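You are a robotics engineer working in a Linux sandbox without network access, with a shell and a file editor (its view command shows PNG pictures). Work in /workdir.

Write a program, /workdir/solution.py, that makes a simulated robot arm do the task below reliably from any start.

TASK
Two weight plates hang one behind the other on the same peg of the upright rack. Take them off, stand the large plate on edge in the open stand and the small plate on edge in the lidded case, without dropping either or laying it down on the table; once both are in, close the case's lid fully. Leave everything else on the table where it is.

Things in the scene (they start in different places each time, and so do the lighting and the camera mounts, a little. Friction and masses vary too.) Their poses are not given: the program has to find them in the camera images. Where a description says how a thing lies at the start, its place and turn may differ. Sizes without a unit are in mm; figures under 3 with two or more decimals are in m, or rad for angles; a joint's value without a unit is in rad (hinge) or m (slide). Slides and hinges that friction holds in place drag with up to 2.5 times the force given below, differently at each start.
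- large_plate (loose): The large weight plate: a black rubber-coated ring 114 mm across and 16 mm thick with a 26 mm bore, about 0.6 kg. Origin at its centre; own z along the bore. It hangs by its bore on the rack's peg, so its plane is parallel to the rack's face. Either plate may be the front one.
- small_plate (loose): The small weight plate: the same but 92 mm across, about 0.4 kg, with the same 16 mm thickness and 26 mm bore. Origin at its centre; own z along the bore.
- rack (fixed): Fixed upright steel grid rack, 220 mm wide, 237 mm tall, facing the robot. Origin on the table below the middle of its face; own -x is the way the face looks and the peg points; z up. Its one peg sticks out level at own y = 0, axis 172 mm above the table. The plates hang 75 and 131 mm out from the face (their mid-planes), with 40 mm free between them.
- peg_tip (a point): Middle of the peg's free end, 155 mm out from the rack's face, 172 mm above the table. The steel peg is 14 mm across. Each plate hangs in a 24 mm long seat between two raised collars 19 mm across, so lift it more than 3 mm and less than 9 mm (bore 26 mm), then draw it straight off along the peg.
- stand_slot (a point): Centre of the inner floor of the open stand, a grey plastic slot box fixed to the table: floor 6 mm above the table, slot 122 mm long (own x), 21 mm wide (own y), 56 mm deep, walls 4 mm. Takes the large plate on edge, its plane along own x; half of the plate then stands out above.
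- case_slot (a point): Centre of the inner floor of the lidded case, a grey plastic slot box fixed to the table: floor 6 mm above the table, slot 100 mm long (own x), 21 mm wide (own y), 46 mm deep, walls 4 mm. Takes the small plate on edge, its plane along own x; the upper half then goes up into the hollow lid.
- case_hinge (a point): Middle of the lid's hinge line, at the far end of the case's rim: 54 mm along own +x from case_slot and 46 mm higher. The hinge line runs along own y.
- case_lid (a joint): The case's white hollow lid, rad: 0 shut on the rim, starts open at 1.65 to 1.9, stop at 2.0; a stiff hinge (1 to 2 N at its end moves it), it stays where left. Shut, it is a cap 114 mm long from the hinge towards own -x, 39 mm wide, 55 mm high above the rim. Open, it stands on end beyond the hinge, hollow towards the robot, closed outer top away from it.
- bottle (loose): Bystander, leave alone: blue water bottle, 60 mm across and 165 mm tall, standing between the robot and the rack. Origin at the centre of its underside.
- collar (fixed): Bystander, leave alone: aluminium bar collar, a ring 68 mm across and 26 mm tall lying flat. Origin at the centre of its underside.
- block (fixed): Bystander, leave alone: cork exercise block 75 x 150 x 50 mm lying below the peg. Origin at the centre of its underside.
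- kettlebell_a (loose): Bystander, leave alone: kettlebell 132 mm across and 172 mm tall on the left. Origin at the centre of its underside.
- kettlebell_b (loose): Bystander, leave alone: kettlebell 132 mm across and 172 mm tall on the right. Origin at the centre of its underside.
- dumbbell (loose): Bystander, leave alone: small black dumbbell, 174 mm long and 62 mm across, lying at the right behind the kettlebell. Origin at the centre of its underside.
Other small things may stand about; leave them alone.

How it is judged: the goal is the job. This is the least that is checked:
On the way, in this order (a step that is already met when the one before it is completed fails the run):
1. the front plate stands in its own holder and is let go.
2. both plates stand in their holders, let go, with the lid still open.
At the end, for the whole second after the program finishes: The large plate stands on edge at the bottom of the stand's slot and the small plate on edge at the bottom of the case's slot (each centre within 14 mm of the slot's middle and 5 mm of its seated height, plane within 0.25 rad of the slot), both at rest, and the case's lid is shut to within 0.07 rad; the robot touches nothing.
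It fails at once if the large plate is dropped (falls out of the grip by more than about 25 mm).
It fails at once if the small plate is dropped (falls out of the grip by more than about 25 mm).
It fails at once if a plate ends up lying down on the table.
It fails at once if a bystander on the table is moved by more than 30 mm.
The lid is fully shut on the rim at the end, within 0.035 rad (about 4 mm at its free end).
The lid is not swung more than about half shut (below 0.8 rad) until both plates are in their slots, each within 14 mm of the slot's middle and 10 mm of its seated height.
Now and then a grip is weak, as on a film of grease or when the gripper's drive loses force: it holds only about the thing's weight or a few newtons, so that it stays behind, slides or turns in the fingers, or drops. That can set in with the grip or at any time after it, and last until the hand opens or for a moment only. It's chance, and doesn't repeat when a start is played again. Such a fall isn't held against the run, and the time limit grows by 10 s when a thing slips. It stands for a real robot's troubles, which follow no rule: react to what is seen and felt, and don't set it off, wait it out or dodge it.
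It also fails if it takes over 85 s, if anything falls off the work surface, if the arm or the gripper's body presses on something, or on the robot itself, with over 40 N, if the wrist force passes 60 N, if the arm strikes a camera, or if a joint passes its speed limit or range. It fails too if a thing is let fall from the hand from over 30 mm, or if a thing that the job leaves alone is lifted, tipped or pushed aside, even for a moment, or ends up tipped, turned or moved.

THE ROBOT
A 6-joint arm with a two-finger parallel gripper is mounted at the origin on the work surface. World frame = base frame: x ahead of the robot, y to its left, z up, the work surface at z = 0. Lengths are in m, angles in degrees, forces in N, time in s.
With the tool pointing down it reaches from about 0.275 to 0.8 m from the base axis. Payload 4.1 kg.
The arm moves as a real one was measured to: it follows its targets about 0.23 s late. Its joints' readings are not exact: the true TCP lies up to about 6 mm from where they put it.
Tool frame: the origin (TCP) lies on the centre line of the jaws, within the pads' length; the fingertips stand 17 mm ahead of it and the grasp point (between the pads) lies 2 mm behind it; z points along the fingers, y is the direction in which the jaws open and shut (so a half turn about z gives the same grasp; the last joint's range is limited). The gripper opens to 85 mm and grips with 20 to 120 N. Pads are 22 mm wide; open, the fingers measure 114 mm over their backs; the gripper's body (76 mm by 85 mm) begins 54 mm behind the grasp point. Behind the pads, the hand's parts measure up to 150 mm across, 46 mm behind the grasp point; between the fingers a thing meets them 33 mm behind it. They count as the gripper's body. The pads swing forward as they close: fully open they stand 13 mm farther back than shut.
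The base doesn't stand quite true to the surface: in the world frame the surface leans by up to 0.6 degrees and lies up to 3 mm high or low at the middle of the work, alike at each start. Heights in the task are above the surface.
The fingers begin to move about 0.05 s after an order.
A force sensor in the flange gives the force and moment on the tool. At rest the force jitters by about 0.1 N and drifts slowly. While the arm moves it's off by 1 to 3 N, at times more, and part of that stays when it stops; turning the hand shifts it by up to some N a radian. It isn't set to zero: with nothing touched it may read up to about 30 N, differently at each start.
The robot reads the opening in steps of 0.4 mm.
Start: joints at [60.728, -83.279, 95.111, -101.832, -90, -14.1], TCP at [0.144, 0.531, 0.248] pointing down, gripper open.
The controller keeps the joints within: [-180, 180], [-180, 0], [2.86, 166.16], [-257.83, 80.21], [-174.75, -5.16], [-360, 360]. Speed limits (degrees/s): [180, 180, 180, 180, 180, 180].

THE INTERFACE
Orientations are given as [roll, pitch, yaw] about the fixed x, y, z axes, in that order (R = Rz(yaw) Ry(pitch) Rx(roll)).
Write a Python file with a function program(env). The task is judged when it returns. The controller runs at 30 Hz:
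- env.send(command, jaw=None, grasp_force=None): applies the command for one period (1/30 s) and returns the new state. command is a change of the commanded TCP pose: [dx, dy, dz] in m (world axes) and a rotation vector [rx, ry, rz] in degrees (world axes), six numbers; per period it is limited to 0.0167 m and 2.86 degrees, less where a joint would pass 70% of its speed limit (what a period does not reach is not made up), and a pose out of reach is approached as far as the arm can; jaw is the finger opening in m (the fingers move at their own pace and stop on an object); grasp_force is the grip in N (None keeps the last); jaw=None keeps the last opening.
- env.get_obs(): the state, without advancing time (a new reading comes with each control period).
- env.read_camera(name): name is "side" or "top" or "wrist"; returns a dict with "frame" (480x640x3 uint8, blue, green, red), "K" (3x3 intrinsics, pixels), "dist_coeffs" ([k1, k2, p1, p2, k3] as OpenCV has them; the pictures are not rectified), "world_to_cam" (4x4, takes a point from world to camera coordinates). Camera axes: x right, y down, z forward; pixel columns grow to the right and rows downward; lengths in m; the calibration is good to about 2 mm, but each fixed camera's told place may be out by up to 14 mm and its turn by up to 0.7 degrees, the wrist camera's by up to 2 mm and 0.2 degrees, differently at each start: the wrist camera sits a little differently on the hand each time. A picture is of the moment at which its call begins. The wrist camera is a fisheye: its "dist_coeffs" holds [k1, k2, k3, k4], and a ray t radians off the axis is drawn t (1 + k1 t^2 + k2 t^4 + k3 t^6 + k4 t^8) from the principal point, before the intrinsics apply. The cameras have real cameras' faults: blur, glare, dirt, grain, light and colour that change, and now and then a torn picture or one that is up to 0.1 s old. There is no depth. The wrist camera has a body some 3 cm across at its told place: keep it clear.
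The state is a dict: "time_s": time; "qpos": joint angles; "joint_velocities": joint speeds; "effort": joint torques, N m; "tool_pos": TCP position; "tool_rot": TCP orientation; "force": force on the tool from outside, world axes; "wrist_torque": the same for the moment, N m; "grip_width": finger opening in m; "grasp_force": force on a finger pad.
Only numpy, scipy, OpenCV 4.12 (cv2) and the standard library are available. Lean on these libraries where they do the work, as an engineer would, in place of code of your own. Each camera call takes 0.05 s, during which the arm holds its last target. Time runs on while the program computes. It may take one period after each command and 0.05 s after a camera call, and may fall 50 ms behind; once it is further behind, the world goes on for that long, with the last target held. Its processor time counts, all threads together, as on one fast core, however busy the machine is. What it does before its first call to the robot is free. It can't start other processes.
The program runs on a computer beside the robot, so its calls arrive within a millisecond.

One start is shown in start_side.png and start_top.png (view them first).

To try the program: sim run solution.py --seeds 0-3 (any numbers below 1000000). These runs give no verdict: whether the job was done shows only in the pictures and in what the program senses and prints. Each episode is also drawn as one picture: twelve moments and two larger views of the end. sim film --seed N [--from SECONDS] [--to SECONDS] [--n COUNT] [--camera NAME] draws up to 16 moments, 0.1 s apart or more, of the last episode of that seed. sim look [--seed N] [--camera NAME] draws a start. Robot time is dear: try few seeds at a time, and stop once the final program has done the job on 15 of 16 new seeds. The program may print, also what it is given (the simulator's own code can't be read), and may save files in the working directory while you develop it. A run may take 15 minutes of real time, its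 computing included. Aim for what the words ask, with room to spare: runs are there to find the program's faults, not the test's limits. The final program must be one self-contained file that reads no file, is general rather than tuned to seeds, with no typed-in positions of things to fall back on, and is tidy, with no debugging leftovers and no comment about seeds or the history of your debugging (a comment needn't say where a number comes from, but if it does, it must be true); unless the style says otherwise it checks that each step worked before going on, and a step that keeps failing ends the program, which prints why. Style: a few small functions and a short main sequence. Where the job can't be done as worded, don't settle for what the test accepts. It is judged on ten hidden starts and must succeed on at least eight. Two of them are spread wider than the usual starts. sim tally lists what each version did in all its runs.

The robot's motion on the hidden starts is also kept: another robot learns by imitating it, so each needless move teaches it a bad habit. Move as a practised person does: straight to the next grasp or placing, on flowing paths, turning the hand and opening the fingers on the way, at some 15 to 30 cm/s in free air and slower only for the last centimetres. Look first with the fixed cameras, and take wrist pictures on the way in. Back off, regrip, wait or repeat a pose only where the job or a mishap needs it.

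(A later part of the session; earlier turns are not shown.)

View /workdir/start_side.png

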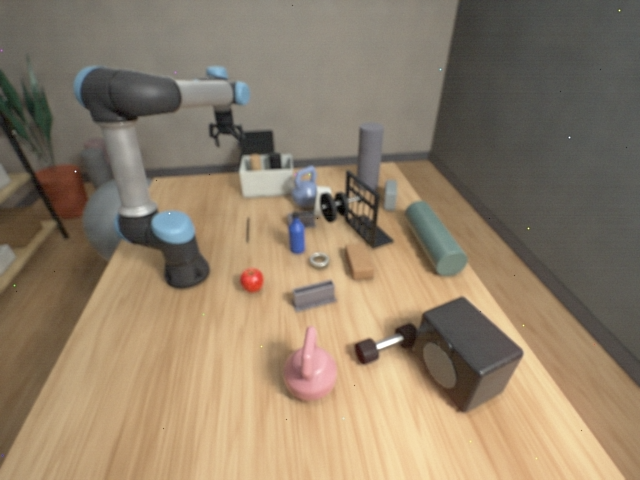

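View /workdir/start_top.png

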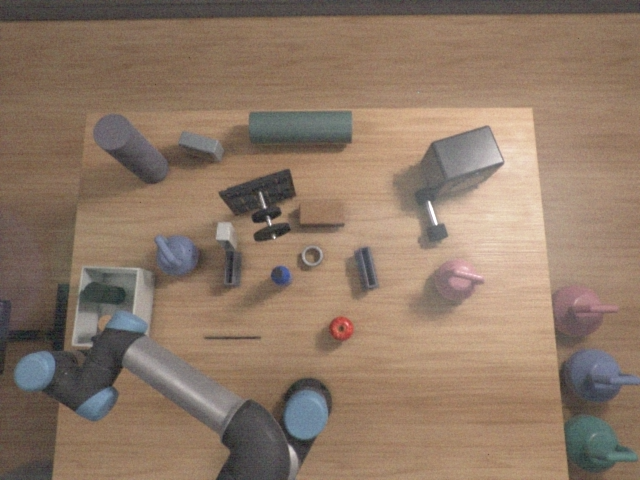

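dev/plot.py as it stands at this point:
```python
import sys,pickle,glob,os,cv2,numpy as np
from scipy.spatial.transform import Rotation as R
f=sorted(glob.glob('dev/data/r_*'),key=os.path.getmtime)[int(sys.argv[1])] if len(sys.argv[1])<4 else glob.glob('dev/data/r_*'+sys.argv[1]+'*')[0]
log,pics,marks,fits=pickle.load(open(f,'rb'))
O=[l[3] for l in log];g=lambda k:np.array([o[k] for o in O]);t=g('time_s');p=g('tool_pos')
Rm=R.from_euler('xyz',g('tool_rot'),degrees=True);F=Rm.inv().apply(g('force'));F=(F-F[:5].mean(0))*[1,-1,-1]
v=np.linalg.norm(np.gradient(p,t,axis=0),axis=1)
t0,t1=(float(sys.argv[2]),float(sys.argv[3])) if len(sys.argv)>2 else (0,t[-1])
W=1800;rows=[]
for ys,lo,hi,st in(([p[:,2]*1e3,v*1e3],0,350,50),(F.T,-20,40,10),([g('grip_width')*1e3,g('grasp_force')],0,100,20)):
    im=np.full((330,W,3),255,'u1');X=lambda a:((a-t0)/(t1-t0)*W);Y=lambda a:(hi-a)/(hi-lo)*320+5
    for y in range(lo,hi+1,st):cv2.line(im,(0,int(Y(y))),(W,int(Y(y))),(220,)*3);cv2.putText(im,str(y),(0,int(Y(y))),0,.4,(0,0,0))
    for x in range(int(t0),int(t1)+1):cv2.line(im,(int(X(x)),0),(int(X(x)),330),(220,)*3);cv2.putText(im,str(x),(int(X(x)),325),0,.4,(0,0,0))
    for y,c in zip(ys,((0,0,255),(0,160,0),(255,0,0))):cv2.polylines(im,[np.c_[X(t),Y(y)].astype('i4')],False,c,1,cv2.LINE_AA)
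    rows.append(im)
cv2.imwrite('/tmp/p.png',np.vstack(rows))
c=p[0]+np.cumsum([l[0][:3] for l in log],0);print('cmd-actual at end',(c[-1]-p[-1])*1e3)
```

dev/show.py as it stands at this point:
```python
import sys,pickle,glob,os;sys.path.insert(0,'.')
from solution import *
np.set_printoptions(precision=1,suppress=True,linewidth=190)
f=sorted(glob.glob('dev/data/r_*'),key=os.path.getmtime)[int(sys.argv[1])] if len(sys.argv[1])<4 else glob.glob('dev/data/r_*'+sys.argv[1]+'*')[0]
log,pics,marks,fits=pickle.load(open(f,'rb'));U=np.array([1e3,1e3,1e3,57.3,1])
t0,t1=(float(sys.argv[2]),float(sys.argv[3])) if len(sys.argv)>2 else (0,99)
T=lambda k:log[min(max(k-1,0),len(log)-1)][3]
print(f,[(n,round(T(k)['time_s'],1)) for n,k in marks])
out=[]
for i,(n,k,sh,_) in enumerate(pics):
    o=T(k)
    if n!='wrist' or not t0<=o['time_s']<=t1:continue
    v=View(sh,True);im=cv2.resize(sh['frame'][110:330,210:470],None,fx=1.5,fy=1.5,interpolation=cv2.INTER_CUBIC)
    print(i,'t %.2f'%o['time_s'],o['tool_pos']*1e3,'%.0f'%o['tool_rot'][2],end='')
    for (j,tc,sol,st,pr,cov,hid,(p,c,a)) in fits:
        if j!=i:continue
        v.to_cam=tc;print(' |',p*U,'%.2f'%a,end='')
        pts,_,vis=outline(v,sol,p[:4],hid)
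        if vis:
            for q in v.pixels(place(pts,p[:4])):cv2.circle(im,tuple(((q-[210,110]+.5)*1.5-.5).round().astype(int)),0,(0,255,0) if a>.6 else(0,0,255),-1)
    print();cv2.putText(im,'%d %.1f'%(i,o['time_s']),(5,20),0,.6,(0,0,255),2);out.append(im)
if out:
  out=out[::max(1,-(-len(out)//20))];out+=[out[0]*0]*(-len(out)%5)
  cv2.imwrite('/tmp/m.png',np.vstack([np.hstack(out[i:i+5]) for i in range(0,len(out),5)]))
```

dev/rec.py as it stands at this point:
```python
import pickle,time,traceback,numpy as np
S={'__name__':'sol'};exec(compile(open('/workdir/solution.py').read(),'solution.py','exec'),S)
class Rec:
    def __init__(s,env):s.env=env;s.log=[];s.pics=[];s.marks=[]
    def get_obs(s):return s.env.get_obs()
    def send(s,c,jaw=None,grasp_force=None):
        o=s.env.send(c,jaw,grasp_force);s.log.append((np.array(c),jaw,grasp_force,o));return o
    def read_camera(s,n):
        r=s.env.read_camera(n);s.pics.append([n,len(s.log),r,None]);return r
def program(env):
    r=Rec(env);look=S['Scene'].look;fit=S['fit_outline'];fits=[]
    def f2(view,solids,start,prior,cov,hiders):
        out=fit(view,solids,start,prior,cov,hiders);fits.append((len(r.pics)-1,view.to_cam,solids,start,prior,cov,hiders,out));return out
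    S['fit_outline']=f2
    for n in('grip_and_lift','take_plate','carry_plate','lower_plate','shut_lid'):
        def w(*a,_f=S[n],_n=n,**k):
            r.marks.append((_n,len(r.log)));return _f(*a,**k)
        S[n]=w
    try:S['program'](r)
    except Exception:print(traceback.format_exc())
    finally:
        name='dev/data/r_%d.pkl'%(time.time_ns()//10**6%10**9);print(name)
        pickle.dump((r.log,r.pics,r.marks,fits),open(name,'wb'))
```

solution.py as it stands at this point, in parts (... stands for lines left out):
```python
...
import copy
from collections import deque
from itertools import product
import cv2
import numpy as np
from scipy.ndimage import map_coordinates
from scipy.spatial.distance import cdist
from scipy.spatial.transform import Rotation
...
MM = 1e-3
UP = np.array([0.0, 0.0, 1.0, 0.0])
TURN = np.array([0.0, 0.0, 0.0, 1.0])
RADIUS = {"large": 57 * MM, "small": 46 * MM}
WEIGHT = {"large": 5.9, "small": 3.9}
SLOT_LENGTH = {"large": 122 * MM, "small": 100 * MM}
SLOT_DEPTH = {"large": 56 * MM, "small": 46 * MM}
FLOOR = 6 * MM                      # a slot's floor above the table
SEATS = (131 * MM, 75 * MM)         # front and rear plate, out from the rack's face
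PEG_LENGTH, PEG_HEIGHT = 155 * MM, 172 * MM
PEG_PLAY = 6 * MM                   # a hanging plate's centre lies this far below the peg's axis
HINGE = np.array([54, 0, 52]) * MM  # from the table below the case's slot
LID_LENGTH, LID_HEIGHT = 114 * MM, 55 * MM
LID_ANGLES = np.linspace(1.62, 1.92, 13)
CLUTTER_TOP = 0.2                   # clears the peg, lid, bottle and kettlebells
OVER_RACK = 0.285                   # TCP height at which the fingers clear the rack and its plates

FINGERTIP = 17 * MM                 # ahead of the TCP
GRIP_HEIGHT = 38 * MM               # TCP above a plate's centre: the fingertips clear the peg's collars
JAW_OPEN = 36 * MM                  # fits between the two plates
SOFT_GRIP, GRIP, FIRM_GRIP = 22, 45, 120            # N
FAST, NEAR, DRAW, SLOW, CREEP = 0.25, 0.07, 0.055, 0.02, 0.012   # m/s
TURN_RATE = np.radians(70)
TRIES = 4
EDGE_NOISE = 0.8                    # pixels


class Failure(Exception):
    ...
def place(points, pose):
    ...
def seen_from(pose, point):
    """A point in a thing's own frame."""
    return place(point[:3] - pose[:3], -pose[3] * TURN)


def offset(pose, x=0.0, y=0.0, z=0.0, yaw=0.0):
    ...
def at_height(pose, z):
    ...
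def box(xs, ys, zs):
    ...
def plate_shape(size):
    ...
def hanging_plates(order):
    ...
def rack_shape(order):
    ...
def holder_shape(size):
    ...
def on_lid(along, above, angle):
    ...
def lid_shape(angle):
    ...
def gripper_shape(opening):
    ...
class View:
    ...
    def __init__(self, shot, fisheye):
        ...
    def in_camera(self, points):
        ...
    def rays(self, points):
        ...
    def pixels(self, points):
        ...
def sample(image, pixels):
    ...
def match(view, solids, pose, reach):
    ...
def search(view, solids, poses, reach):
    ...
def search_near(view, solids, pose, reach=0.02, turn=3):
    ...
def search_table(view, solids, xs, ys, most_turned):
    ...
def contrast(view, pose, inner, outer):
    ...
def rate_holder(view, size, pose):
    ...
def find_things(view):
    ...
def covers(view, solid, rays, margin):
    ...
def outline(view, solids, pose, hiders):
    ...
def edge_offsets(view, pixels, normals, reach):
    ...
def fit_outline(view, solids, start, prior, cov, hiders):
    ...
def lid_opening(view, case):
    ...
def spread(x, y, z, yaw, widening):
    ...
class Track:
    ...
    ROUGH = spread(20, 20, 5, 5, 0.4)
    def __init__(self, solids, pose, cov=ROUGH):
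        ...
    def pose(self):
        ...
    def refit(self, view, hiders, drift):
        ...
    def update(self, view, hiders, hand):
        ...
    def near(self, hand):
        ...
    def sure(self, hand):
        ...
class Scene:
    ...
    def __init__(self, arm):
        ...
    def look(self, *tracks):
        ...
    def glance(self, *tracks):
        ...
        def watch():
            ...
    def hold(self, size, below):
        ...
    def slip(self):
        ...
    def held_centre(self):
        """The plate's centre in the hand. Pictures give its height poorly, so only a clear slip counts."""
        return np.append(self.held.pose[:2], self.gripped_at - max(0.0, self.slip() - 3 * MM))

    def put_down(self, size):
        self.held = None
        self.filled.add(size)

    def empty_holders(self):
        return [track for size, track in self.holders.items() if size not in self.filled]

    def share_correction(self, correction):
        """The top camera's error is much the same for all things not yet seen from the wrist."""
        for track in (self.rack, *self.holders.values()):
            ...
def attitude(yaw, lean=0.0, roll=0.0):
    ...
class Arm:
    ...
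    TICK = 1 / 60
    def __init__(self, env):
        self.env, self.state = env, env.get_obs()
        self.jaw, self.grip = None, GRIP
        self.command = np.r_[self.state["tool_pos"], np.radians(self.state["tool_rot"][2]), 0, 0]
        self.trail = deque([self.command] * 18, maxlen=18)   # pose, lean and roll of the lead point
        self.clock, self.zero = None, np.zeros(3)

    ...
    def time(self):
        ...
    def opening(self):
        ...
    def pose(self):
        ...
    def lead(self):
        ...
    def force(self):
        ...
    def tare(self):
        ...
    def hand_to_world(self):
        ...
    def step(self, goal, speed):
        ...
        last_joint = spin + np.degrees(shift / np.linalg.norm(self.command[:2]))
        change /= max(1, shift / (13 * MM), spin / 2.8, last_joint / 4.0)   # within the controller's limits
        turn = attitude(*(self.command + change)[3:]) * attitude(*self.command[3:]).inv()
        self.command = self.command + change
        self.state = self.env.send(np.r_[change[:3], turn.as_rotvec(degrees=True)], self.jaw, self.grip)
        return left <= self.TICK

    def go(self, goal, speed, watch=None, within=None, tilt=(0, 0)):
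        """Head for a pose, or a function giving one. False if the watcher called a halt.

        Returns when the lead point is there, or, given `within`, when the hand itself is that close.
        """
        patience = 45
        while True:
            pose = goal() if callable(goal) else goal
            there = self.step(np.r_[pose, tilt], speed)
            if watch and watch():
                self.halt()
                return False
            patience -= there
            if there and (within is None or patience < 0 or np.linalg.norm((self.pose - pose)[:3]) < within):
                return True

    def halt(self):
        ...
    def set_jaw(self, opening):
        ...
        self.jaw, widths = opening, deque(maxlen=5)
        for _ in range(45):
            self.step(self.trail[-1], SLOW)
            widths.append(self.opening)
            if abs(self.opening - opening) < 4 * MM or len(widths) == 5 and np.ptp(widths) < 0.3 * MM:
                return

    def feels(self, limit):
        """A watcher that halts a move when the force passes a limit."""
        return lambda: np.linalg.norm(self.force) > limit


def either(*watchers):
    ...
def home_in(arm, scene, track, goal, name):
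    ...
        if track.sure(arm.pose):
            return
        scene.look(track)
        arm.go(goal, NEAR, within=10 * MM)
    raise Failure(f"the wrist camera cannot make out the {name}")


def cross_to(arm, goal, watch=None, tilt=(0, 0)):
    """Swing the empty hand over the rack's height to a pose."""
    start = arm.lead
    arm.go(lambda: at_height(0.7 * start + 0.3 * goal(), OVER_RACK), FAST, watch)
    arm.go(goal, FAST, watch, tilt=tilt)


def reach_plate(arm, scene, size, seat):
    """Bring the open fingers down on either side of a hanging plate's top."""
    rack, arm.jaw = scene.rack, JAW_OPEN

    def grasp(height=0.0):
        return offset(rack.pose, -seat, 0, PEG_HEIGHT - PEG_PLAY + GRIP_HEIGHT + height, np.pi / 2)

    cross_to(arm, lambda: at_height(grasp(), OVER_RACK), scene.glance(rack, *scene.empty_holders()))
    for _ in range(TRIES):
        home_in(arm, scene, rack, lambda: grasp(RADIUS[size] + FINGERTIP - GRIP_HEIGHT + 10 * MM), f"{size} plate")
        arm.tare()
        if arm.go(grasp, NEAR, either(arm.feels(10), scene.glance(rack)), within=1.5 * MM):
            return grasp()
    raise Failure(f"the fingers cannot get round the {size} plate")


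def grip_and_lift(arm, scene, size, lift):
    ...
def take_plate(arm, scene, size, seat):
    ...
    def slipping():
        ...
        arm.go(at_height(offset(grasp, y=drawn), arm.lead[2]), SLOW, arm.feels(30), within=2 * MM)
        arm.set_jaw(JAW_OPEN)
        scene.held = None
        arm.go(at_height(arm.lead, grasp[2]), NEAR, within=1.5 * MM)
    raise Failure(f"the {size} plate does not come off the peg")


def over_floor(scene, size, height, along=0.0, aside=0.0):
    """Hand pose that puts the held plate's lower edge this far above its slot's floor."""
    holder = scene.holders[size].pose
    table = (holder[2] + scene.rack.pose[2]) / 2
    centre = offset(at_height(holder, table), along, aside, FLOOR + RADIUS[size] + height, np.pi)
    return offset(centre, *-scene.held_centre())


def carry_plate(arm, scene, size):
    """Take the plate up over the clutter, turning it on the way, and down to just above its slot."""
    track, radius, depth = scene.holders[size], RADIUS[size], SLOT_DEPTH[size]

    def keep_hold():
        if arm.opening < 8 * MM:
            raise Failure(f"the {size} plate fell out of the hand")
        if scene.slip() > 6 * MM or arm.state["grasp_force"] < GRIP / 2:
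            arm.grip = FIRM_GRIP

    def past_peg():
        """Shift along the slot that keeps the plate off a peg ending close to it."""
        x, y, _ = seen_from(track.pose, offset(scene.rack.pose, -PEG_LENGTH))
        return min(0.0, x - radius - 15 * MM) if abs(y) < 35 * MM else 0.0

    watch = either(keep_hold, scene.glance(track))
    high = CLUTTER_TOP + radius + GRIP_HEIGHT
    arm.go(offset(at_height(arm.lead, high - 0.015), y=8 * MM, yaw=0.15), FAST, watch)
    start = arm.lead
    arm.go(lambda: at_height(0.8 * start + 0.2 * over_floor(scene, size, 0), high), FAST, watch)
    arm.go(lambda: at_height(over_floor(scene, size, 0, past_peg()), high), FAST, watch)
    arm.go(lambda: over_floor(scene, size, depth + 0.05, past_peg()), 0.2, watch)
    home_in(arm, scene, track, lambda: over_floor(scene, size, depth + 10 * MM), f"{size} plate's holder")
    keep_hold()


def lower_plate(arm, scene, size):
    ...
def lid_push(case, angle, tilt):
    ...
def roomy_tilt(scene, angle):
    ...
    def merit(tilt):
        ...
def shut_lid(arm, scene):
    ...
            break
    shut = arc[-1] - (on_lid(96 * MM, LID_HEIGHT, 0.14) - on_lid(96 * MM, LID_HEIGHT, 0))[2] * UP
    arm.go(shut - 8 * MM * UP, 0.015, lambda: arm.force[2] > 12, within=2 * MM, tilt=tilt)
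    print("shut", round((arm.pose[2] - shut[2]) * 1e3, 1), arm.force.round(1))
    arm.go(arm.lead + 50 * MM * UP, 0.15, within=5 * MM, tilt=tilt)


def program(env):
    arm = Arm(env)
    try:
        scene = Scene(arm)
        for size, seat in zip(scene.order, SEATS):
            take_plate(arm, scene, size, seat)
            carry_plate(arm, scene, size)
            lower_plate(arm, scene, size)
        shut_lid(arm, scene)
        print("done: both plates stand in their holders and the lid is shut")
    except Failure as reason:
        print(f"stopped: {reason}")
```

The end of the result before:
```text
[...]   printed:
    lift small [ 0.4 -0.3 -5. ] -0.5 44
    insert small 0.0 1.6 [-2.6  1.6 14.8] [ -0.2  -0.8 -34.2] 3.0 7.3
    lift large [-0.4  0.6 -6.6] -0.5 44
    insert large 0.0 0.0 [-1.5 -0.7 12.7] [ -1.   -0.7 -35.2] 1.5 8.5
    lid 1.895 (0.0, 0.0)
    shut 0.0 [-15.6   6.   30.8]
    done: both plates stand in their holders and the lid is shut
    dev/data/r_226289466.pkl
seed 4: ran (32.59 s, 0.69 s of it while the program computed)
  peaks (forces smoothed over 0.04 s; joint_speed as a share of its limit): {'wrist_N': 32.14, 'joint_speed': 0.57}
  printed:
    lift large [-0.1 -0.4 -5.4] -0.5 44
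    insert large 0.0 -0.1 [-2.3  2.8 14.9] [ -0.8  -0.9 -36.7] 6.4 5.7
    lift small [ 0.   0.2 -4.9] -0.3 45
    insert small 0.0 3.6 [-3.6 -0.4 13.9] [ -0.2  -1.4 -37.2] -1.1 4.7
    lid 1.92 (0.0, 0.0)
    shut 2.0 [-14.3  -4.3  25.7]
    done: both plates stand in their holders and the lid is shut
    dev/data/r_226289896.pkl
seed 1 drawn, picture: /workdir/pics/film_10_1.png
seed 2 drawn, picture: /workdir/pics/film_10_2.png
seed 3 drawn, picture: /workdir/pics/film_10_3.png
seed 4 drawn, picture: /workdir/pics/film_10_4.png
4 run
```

```bash
cd /workdir; python3 dev/plot.py 226287982 21 32.5; python3 dev/show.py 226287982 2 99 | cut -c1-170
```

View /tmp/p.png

View /tmp/m.png

```text
cmd-actual at end [-0.20466731 -0.05325598  4.01663079]
dev/data/r_226287982.pkl [('take_plate', 0.8), ('grip_and_lift', 5.3), ('carry_plate', 7.3), ('lower_plate', 10.0), ('take_plate', 13.4), ('grip_and_lift', 16.7), ('carry
4 t 2.20 [281.2 326.8 284.5] 73 | [375.6 201.7  -0.3  -7.3  -0.2] 0.98
5 t 2.45 [315.3 275.7 285. ] 72 | [375.  201.6  -0.2  -7.4  -0.3] 0.95
6 t 2.70 [349.5 223.8 285. ] 72 | [375.  201.3  -0.4  -7.4  -0.2] 0.99
7 t 2.95 [383.6 171.7 285.1] 71 | [374.3 200.9  -0.4  -7.4  -0.2] 0.98
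8 t 3.20 [417.6 119.4 285.2] 71 | [374.  200.2  -0.5  -7.3  -0.1] 1.00
9 t 3.45 [451.6  67.1 285.3] 70 | [374.1 199.6  -0.2  -7.4  -0.1] 0.92
10 t 3.70 [485.6  14.6 285.4] 70 | [374.  199.5  -0.3  -7.3  -0.1] 0.99
11 t 3.95 [518.  -35.5 284.9] 70 | [ 657.2 -109.3   10.   -21.1   -0.7] 0.78
12 t 4.20 [533.6 -60.7 272.6] 70 | [ 657.4 -108.8   10.   -20.9   -0.5] 0.80
13 t 4.45 [535.1 -62.7 254.4] 69 | [ 657.4 -108.8    9.9  -20.9   -0.5] 0.72
14 t 4.70 [535.1 -62.3 245.1] 69 | [ 657.7 -108.7    9.5  -20.8   -0.6] 0.71
15 t 4.95 [535.1 -62.2 230.5] 69 | [ 657.5 -108.6    9.5  -20.8   -0.6] 0.78
16 t 5.20 [535.1 -62.2 217.8] 69 | [ 657.5 -108.4    9.7  -20.8   -0.5] 0.76
17 t 5.72 [535.2 -62.  213.9] 69 | [ -0.3  -0.  -38.   90.    0.1] 0.94
18 t 6.33 [534.9 -61.9 218.7] 69 | [ -0.3  -0.1 -37.9  90.    0.1] 0.94
19 t 6.58 [534.1 -61.6 219.3] 69 | [ -0.4  -0.1 -38.2  90.    0.1] 0.94
20 t 6.83 [527.2 -59.  219.3] 69 | [ -0.5  -0.1 -39.   89.9   0.1] 0.94
21 t 7.08 [515.5 -54.5 219.4] 69 | [ -0.6  -0.1 -39.5  89.9   0.1] 0.94
22 t 7.33 [502.8 -49.7 219.4] 69 | [ -0.7  -0.2 -39.8  89.9   0.2] 0.90
23 t 7.58 [490.9 -45.1 227.8] 71 | [ -0.7  -0.2 -39.9  89.9   0.2] 0.97
24 t 7.83 [480.  -33.9 257.9] 79 | [ -0.8  -0.2 -39.5  89.9   0.2] 0.97
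25 t 8.08 [464.4  -2.8 277.3] 93 | [ -0.8  -0.2 -39.4  89.9   0.2] 0.97 | [372.5 200.7   0.3  -7.    0.1] 0.95
26 t 8.33 [446.   37.9 282.9] 109 | [ -0.7  -0.1 -39.   89.9   0.2] 0.97 | [373.2 201.1   0.5  -6.8   0.1] 0.96
27 t 8.58 [427.   80.4 283.7] 126 | [ -0.4  -0.1 -38.8  89.9   0.2] 0.87 | [373.9 201.4   0.6  -6.8  -0.1] 0.96
28 t 8.83 [407.9 123.  283.8] 142 | [ -0.7  -0.1 -39.1  89.9   0.2] 0.77 | [374.7 201.9   0.7  -6.7  -0.1] 0.97
29 t 9.08 [389.4 165.8 283.3] 159 | [ -1.   -0.1 -37.6  89.9   0.2] 0.84 | [375.6 202.5   0.8  -6.8  -0.1] 0.97
30 t 9.33 [377.2 195.4 266.4] 171 | [ -0.7   0.1 -36.9  89.9   0.2] 0.45 | [376.  202.8   0.7  -7.   -0.1] 0.97
31 t 9.58 [375.3 201.5 225.5] 173 | [ -0.9  -0.1 -37.5  89.9   0.2] 0.42 | [375.8 203.    0.8  -7.1  -0.1] 0.97
32 t 9.83 [375.3 202.7 185. ] 173 | [ -1.1  -0.1 -37.1  89.9   0.2] 0.42 | [375.5 203.4   0.6  -7.1  -0.2] 0.96
33 t 10.08 [374.7 203.  158.8] 173 | [ -1.   -0.2 -37.2  89.8   0.2] 0.39 | [375.3 203.4   0.3  -7.2  -0.3] 0.98
34 t 14.33 [441.4 115.1 278.3] 140
35 t 14.58 [471.7  74.3 284.3] 126
36 t 14.83 [505.4  29.3 285.3] 109
37 t 15.08 [539.9 -16.8 285.4] 93 | [ 658.3 -108.8    9.7  -20.8   -0.5] 0.92
38 t 15.33 [573.  -61.3 280.8] 77 | [ 657.5 -109.1    9.2  -20.9   -0.8] 0.93
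39 t 15.58 [585.7 -79.1 265.5] 70 | [ 657.6 -108.9    9.3  -20.8   -0.7] 0.89
40 t 15.83 [587.3 -82.  256.6] 69 | [ 657.7 -108.7    9.3  -20.8   -0.7] 0.91
41 t 16.08 [587.6 -82.3 242.9] 69 | [ 657.6 -108.8    9.2  -20.8   -0.7] 0.95
42 t 16.33 [587.6 -82.3 226.3] 69 | [ 657.5 -108.6    9.2  -20.8   -0.7] 0.95
43 t 16.58 [587.5 -82.1 215.8] 69 | [ 657.5 -108.8    9.1  -20.8   -0.7] 0.87
44 t 17.00 [587.4 -82.1 213.5] 69 | [ -0.7  -0.1 -37.6  90.    0.2] 0.97
45 t 17.65 [587.2 -82.1 218.1] 69 | [ -0.7  -0.1 -37.4  90.1   0.2] 0.97
46 t 17.90 [586.4 -81.8 218.5] 69 | [ -0.7  -0.2 -37.7  90.1   0.2] 0.97
47 t 18.15 [579.5 -79.2 218.6] 69 | [ -0.8  -0.2 -37.8  90.1   0.3] 0.97
48 t 18.40 [567.7 -74.8 218.6] 69 | [ -0.8  -0.2 -38.4  90.1   0.3] 0.97
49 t 18.65 [555.  -70.  218.6] 69 | [ -0.9  -0.3 -38.4  90.1   0.3] 0.97
50 t 18.90 [542.2 -65.1 218.7] 69 | [ -0.9  -0.3 -39.   90.1   0.3] 0.97
51 t 19.15 [529.3 -60.2 218.7] 69 | [ -0.8  -0.3 -38.9  90.2   0.3] 0.94
52 t 19.40 [516.4 -55.3 218.7] 69 | [ -0.9  -0.3 -38.8  90.2   0.3] 0.90
53 t 19.65 [503.6 -50.5 218.7] 69 | [ -0.9  -0.3 -39.   90.2   0.4] 0.97
54 t 19.90 [491.5 -45.9 227.3] 71 | [ -1.   -0.4 -38.9  90.2   0.4] 0.97
55 t 20.15 [481.7 -46.3 262.1] 78 | [ -1.   -0.4 -39.   90.2   0.4] 1.00
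56 t 20.40 [467.8 -59.8 286.6] 91 | [ -1.1  -0.4 -39.2  90.2   0.4] 1.00 | [ 396.1 -162.1   -0.2  -17.3   -0.1] 0.98
57 t 20.65 [451.1 -80.9 293.5] 107 | [ -1.   -0.3 -38.9  90.2   0.4] 0.81 | [ 396.7 -161.1    1.   -17.1   -0.1] 0.96
58 t 20.90 [ 434.1 -104.3  294.5] 123 | [ -0.9  -0.3 -39.   90.3   0.4] 0.81 | [ 397.2 -161.     0.4  -17.    -0.1] 0.90
59 t 21.15 [ 417.7 -128.6  294.6] 140 | [ -0.9  -0.4 -39.2  90.3   0.4] 0.55 | [ 397.6 -160.2    1.9  -16.8   -0.1] 1.00
60 t 21.40 [ 402.8 -151.5  288.1] 156 | [ -0.7  -0.3 -38.6  90.3   0.4] 0.45 | [ 397.3 -159.8    3.   -16.7   -0.1] 0.98
61 t 21.65 [ 397.7 -159.6  254.4] 162 | [ -0.8  -0.3 -38.3  90.3   0.4] 0.39 | [ 397.2 -159.3    4.2  -16.7   -0.1] 1.00
62 t 21.90 [ 396.9 -160.1  212.5] 163 | [ -1.   -0.3 -37.9  90.3   0.4] 0.35 | [ 397.1 -159.     4.3  -16.7   -0.1] 1.00
63 t 22.15 [ 396.3 -159.4  183.3] 163 | [ -0.5  -0.3 -37.9  90.3   0.4] 0.29 | [ 397.  -159.     4.   -16.6   -0.2] 1.00
```

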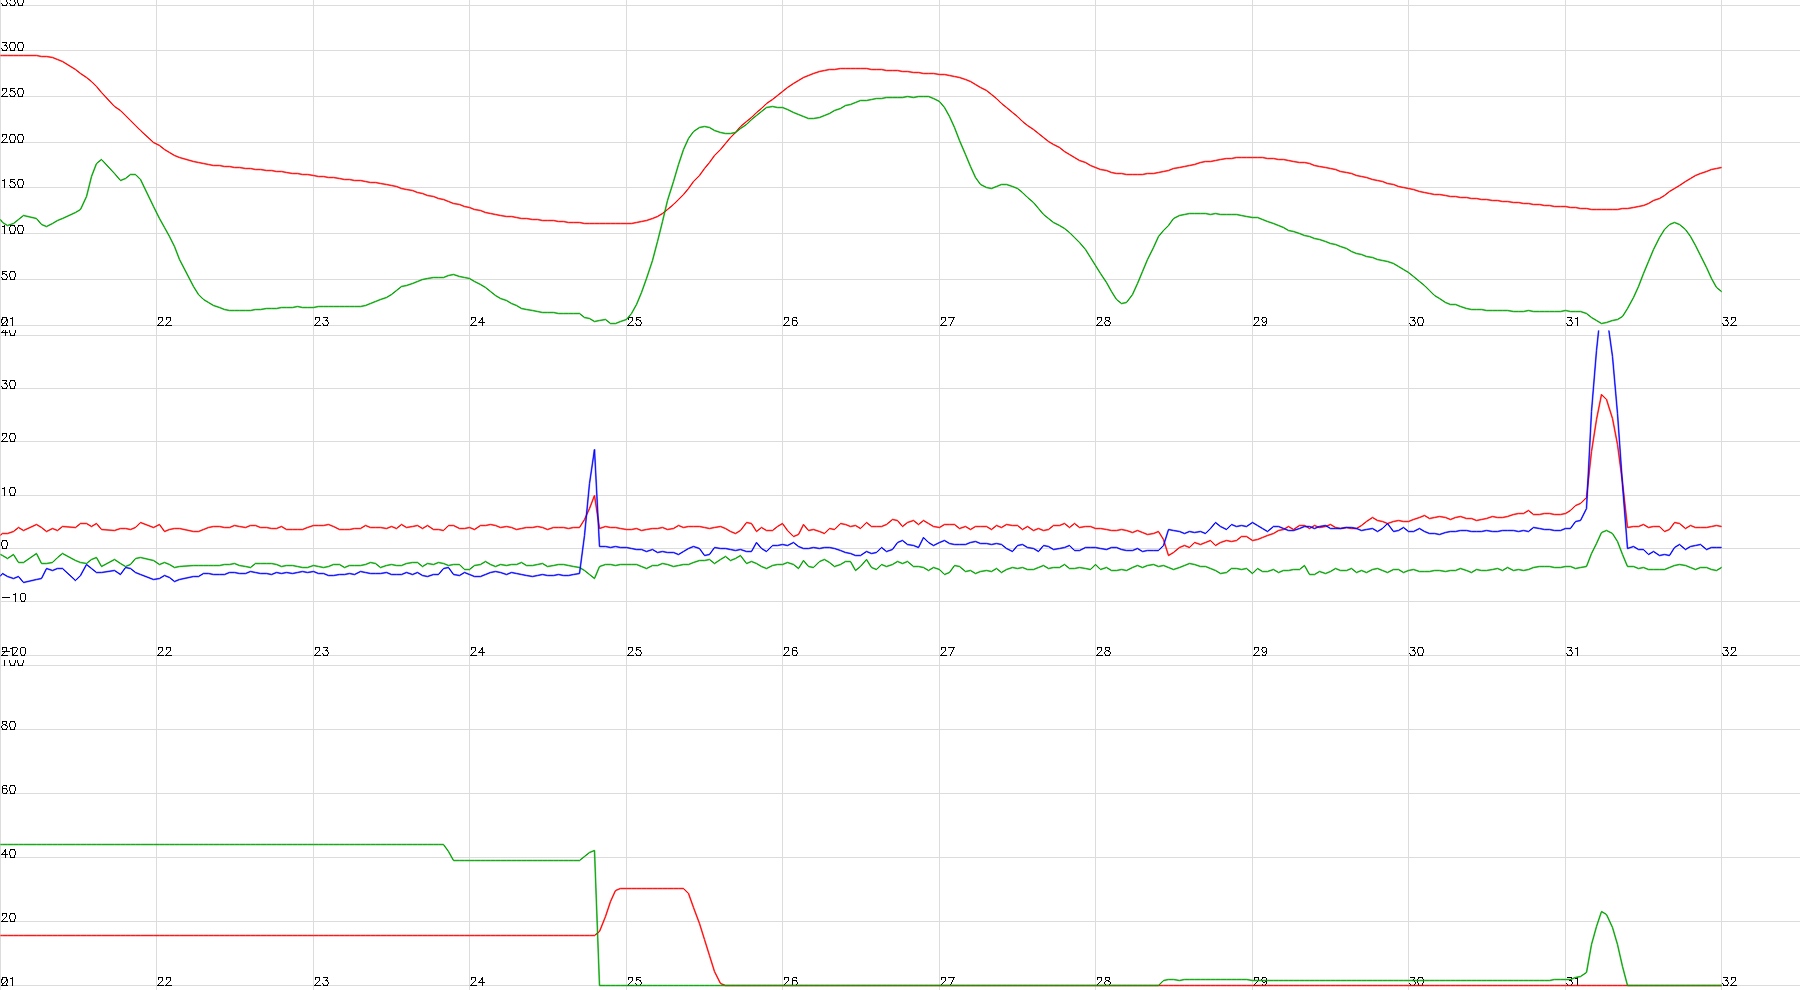

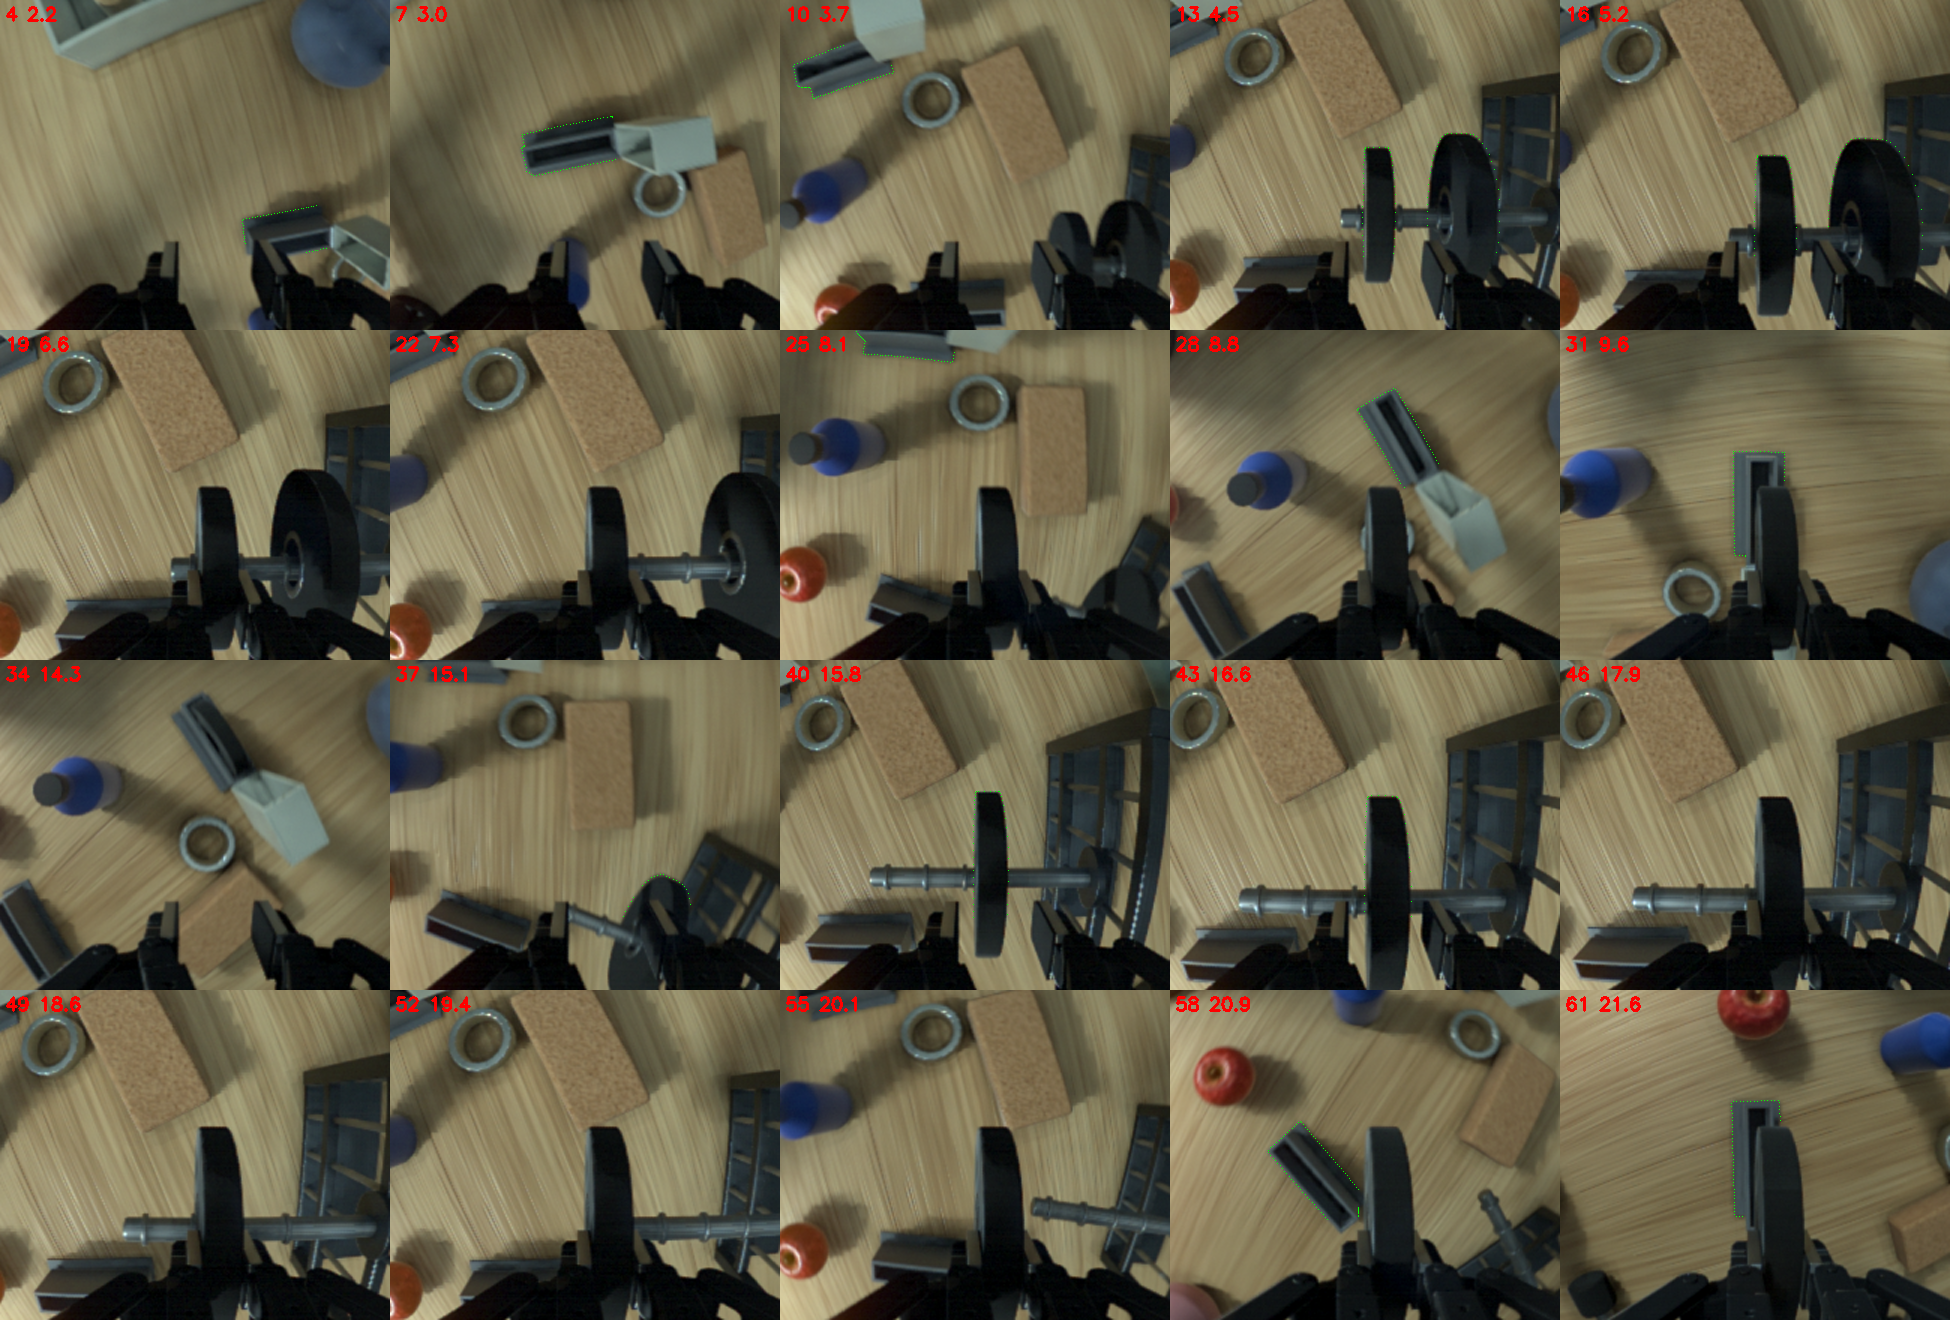

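```bash
cd /workdir; python3 - <<'E'
s=open('solution.py').read()
def rep(a,b):
    global s
    assert s.count(a)==1,(s.count(a),a)
    s=s.replace(a,b)
def between(a,b,new):
    global s
    i=s.index(a);j=s.index(b,i) if b else len(s);s=s[:i]+new+s[j:]
rep("SOFT_GRIP, GRIP, FIRM_GRIP = 22, 45, 120            # N\n","GRIP, FIRM_GRIP = 30, 120           # N\n")
rep("GRIP_HEIGHT = 38","GRIP_HEIGHT = 37")
rep("self.jaw, self.grip = None, GRIP\n","self.jaw, self.grip, self.tilt = None, GRIP, (0.0, 0.0)\n")
rep("within=None, tilt=(0, 0)):","within=None):")
rep("np.r_[pose, tilt]","np.r_[pose, self.tilt]")
rep('''def cross_to(arm, goal, watch=None, tilt=(0, 0)):''','''def cross_to(arm, goal, watch=None):''')
rep("arm.go(goal, FAST, watch, tilt=tilt)","arm.go(goal, FAST, watch)")
rep("rack, arm.jaw = scene.rack, JAW_OPEN","rack, arm.jaw, arm.tilt = scene.rack, JAW_OPEN, (0.0, 0.0)")
rep('''    def empty_holders(self):''','''    def holder(self, size):
        """A holder's pose. Its height is seen poorly from above, so it is averaged with the rack's."""
        pose = self.holders[size].pose
        return at_height(pose, (pose[2] + self.rack.pose[2]) / 2)

    def peg(self):
        return place(box(range(-155, 0, 10), [0], [PEG_HEIGHT / MM]), self.rack.pose)

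    def empty_holders(self):''')
between("def over_floor","def program",'''def roomiest(scene, tilts, path):
    """The first tilt (lean, roll) that keeps the hand well clear of the rack along a path, or else the best."""
    rack = np.vstack([place(box([0], range(-110, 111, 10), range(117, 238, 10)), scene.rack.pose), scene.peg()])
    hand = np.vstack([box((-11, 11), (-8, 8), (-17, 0)), box((-13, 13), (-25, 0, 25), (10, 25)),
                      box((-20, 20), range(-65, 66, 26), (45, 60, 75, 90)),
                      box(range(-38, 39, 19), range(-42, 43, 21), (56, 75, 95, 115, 135))])
    room = []
    for tilt in np.radians(tilts):
        swept = np.vstack([attitude(pose[3], *tilt).apply(hand) + pose[:3] for pose in path(tilt)])
        room.append(cdist(swept, rack).min())
        if room[-1] > 22 * MM:
            break
    return np.radians(tilts[np.argmax(room)])


def over_floor(scene, size, tilt, height, aside=0.0):
    """Hand pose that puts the held plate's lower edge this far above its slot's floor.

    Where the peg overhangs the slot, the plate is led round its tip, on the robot's side.
    """
    holder, berth = scene.holder(size), RADIUS[size] + 19 * MM
    z = FLOOR + RADIUS[size] + height
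    half_chord = np.sqrt(max(0.0, berth ** 2 - min(0.0, z - PEG_HEIGHT) ** 2))
    peg = seen_from(holder, scene.peg())
    along = np.min(peg[np.abs(peg[:, 1]) < 27 * MM, 0] - half_chord, initial=0.0) if half_chord else 0.0
    centre = offset(holder, along, aside, z, np.pi)
    return offset(centre, *-attitude(0, *tilt).apply(scene.held_centre()))


def carry_plate(arm, scene, size):
    """Take the plate up over the clutter, turning it on the way, and down to just above its slot."""
    track, depth = scene.holders[size], SLOT_DEPTH[size]

    def above(height):
        return over_floor(scene, size, arm.tilt, height)

    def lost():
        if scene.slip() > 6 * MM or arm.state["grasp_force"] < GRIP / 2:
            arm.grip = FIRM_GRIP
        return arm.empty()

    watch = either(lost, scene.glance(track))
    high, start = CLUTTER_TOP + RADIUS[size] + GRIP_HEIGHT, offset(arm.lead, y=8 * MM)
    tilt = roomiest(scene, [(0, 0), (10, 0), (20, 0)],
                    lambda tilt: [over_floor(scene, size, tilt, h) for h in (0, depth / 2, depth)])
    if not arm.go(at_height(start, high - 0.015) + 0.15 * TURN, FAST, watch):
        return False
    arm.tilt = tilt
    print("tilt", tilt, seen_from(track.pose, scene.peg()[0]).round(3))
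    for goal, speed in ((lambda: at_height(0.8 * start + 0.2 * above(0.1), high), FAST),
                        (lambda: at_height(above(0.1), high), FAST), (lambda: above(depth + 0.05), 0.2)):
        if not arm.go(goal, speed, watch):
            return False
    home_in(arm, scene, track, lambda: above(depth + 10 * MM), f"{size} plate's holder")
    return not arm.empty()


def lower_plate(arm, scene, size):
    """Lower the plate by feel to the slot's floor; if it meets the rim, try a little aside. False if lost."""
    depth = SLOT_DEPTH[size]
    for aside in np.array([0, 2, -2, 4, -4]) * MM:
        def above(height):
            return over_floor(scene, size, arm.tilt, height, aside)

        arm.go(lambda: above(depth + 8 * MM), NEAR, scene.glance(scene.holders[size]), within=8 * MM)
        arm.tare()
        if (arm.go(above(depth - 10 * MM), SLOW, either(arm.empty, arm.feels(8)))
                and arm.go(above(10 * MM), DRAW, either(arm.empty, arm.feels(10)))):
            arm.go(above(-8 * MM), CREEP, either(arm.empty, lambda: arm.force[2] > 5), within=2 * MM)
        print("insert", size, aside, round((arm.pose[2] - above(0)[2]) * 1e3, 1), arm.force.round(1), (scene.held.pose * 1e3).round(1)[:3],
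              round(scene.holders[size].pose[2]*1e3,1), round(scene.rack.pose[2]*1e3,1))
        if arm.empty():
            return False
        if arm.pose[2] - above(0)[2] < 20 * MM:
            return True
    raise Failure(f"the {size} plate does not go into its slot")


def feel_for_plate(arm, scene, size):
    """After a plate has fallen from the hand: True if it fell into its slot and can be felt standing there."""
    scene.held.state[:3] = 0, scene.held.pose[1], scene.first_seen_at
    seated = over_floor(scene, size, arm.tilt, 0)
    if np.linalg.norm((arm.pose - seated)[:2]) > 30 * MM:
        return False
    arm.grip = GRIP
    arm.set_jaw(JAW_OPEN)
    arm.go(at_height(seated, min(arm.lead[2], seated[2] + 50 * MM)), NEAR, within=10 * MM)
    arm.tare()
    if not arm.go(seated + 10 * MM * UP, SLOW, arm.feels(8), within=3 * MM):
        return False
    arm.set_jaw(0.0)
    return not arm.empty()


def stand_plate(arm, scene, size):
    """Put the held plate in its holder, let go and rise clear."""
    if not (carry_plate(arm, scene, size) and lower_plate(arm, scene, size) or feel_for_plate(arm, scene, size)):
        raise Failure(f"the {size} plate fell out of the hand and is not in its slot")
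    arm.set_jaw(30 * MM)
    scene.put_down(size)
    arm.go(at_height(arm.lead, CLUTTER_TOP + FINGERTIP), FAST)


def lid_push(case, angle, tilt):
    """Hand poses that take the closed fingertips' near edge from behind the open lid round to shut."""
    edge = attitude(np.pi, *tilt).apply([11 * MM, 0, -FINGERTIP]) - [0, 0, 7 * MM * abs(np.sin(tilt[1]))]
    behind = on_lid(LID_LENGTH, LID_HEIGHT, angle) + [(6 + 16 * np.tan(tilt[0])) * MM, 0, -14 * MM]
    arc = [on_lid(96 * MM, LID_HEIGHT, a) for a in np.linspace(1.5, 0, 11)]
    return [offset(case, *(point - edge), np.pi) for point in [behind] + arc]


def get_behind_lid(arm, scene):
    """Bring the closed fingers down behind the open lid; returns the poses that push it shut."""
    case = scene.holder("small")
    tilts = sorted(product((0, 15, 30), (0, -15, 15, -30, 30)), key=np.linalg.norm)
    arm.jaw, arm.grip = 0.0, GRIP
    for angle in (scene.lid_angle, 2.02):   # a lid that is in the fingers' way is further open than it looked
        arm.tilt = roomiest(scene, tilts, lambda tilt: lid_push(case, angle, tilt)[::3])
        print("lid", angle, arm.tilt)
        behind, *arc = lid_push(case, angle, arm.tilt)
        if np.linalg.norm((arm.lead - case)[:2]) > 0.2:
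            cross_to(arm, lambda: at_height(behind, OVER_RACK - 0.015))
        else:
            arm.go(at_height(behind, CLUTTER_TOP + FINGERTIP), FAST)
        arm.go(behind + 40 * MM * UP, 0.18)
        arm.tare()
        if arm.go(behind, NEAR, arm.feels(10), within=10 * MM):
            return arc
        arm.go(arm.lead + 30 * MM * UP, NEAR)
    raise Failure("the fingers cannot get behind the lid")


def shut_lid(arm, scene):
    """Push the lid over with the closed fingers, press it onto the rim and rise clear."""
    *arc, shut = get_behind_lid(arm, scene)
    for _ in range(2):
        swung = all(arm.go(pose, speed, arm.feels(20)) for pose, speed in zip(arc, np.linspace(0.17, 0.06, len(arc))))
        if swung and arm.go(shut + 6 * MM * UP, SLOW, arm.feels(15)):
            pressed = not arm.go(shut - 9 * MM * UP, 0.008, lambda: arm.force[2] > 11, within=2 * MM)
            print("shut", round((arm.pose[2] - shut[2]) * 1e3, 1), arm.force.round(1))
            if pressed and arm.pose[2] < shut[2] + 6 * MM:
                arm.go(arm.lead + 50 * MM * UP, 0.15, within=5 * MM)
                return
        arc = [pose for pose in arc if seen_from(shut, pose)[0] > seen_from(shut, arm.pose)[0] - 5 * MM]
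    arm.go(arm.lead + 50 * MM * UP, 0.15, within=5 * MM)
    raise Failure("the lid does not come down on the rim")


''')
rep('''            carry_plate(arm, scene, size)
            lower_plate(arm, scene, size)
''','''            stand_plate(arm, scene, size)
''')
rep('''    """A point in a thing's own frame."""
    return place(point[:3] - pose[:3]''','''    """Points, or a pose's position, in a thing's own frame."""
    return place(point[..., :3] - pose[:3]''')
rep('''    def feels(self, limit):''','''    def empty(self):
        return self.opening < 8 * MM

    def feels(self, limit):''')
open('solution.py','w').write(s)
E
for s in 12 97 56 11; do sim run dev/rec.py --seeds $s & done; wait
```

```text
seed 11: stopped at 23.77 s: the force at the wrist passed 60 N (23.77 s, 0.68 s of it while the program computed)
  peaks (forces smoothed over 0.04 s; joint_speed as a share of its limit): {'wrist_N': 60.01, 'joint_speed': 0.51}
  printed:
    lift small [-0.3  0.  -4.4] -0.3 30
    tilt [0. 0.] [ 0.097 -0.154  0.167]
    insert small 0.0 -5.4 [-4.6  0.4 19.5] [ -0.2  -1.6 -34.3] 10.1 5.9
    lift large [ 0.8  0.5 -7.3] -0.3 30
    tilt [0. 0.] [0.148 0.139 0.178]
    insert large 0.0 33.2 [-18.7   2.5  42.1] [ -0.8  -2.1 -36.7] -3.5 5.7
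    dev/data/r_226463367.pkl
seed 11 drawn, picture: /workdir/pics/film_13_11.png
1 run
seed 97: ran (32.26 s, 0.74 s of it while the program computed)
  peaks (forces smoothed over 0.04 s; joint_speed as a share of its limit): {'wrist_N': 19.85, 'joint_speed': 0.54}
  printed:
    lift large [ 0.5  0.1 -7.1] -0.2 29
    tilt [0.34906585 0.        ] [ 0.015 -0.048  0.174]
    insert large 0.0 1.2 [-4.6 -0.3 11.3] [ -0.5  -0.5 -33.6] 4.2 6.2
    lift small [ 0.8 -0.1 -3.9] -0.3 30
    tilt [0. 0.] [0.093 0.351 0.178]
    insert small 0.0 2.2 [-2.2  2.7 14.9] [ -0.5  -1.3 -36.9] 3.6 6.1
    lid 1.87 [0. 0.]
    shut 3.4 [-10.1   4.4  16.4]
    done: both plates stand in their holders and the lid is shut
    dev/data/r_226467803.pkl
seed 97 drawn, picture: /workdir/pics/film_11_97.png
1 run
seed 12: ran (33.87 s, 0.72 s of it while the program computed)
  peaks (forces smoothed over 0.04 s; joint_speed as a share of its limit): {'wrist_N': 25.99, 'joint_speed': 0.51}
  printed:
    lift large [ 0.3 -0.2 -7.7] -0.6 29
    tilt [0. 0.] [0.093 0.453 0.18 ]
    insert large 0.0 -0.1 [-2.4  4.4 18.3] [ -0.5  -1.2 -35.4] 9.9 7.7
    lift small [ 0.4 -0.1 -4.4] -2.4 30
    tilt [0. 0.] [ 0.088 -0.15   0.171]
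    insert small 0.0 -3.2 [-3.9 -0.5 15.8] [ -0.   -1.2 -28.2] 1.7 1.0
    lid 1.745 [ 0.26179939 -0.52359878]
    shut -1.3 [-12.8  -5.6  15.9]
    done: both plates stand in their holders and the lid is shut
    dev/data/r_226470430.pkl
seed 12 drawn, picture: /workdir/pics/film_14_12.png
1 run
seed 56: ran (38.83 s, 0.68 s of it while the program computed)
  peaks (forces smoothed over 0.04 s; joint_speed as a share of its limit): {'wrist_N': 28.82, 'joint_speed': 0.43}
  printed:
    lift small [-0.3  0.4 -3.4] -0.2 30
    the small plate did not come along: taking hold again 7.0667 [26.4  0.9 -4.8] 0.0035616483036641222
    lift small [ 0.8 -0.1 -4.7] 0.4 31
    tilt [0. 0.] [ 0.157 -0.447  0.18 ]
    insert small 0.0 -0.6 [-4.6 -1.3 18.4] [  0.5  -2.7 -39.5] -0.5 7.6
    lift large [ 0.1 -0.  -6.7] -0.3 30
    tilt [0. 0.] [0.067 0.014 0.176]
    insert large 0.0 -3.2 [-0.9  2.5 15.2] [ -1.1  -2.9 -41.7] 3.9 7.7
    lid 1.92 [0. 0.]
    shut -0.5 [-11.7  -2.   18.8]
    done: both plates stand in their holders and the lid is shut
    dev/data/r_226477101.pkl
seed 56 drawn, picture: /workdir/pics/film_12_56.png
1 run
```

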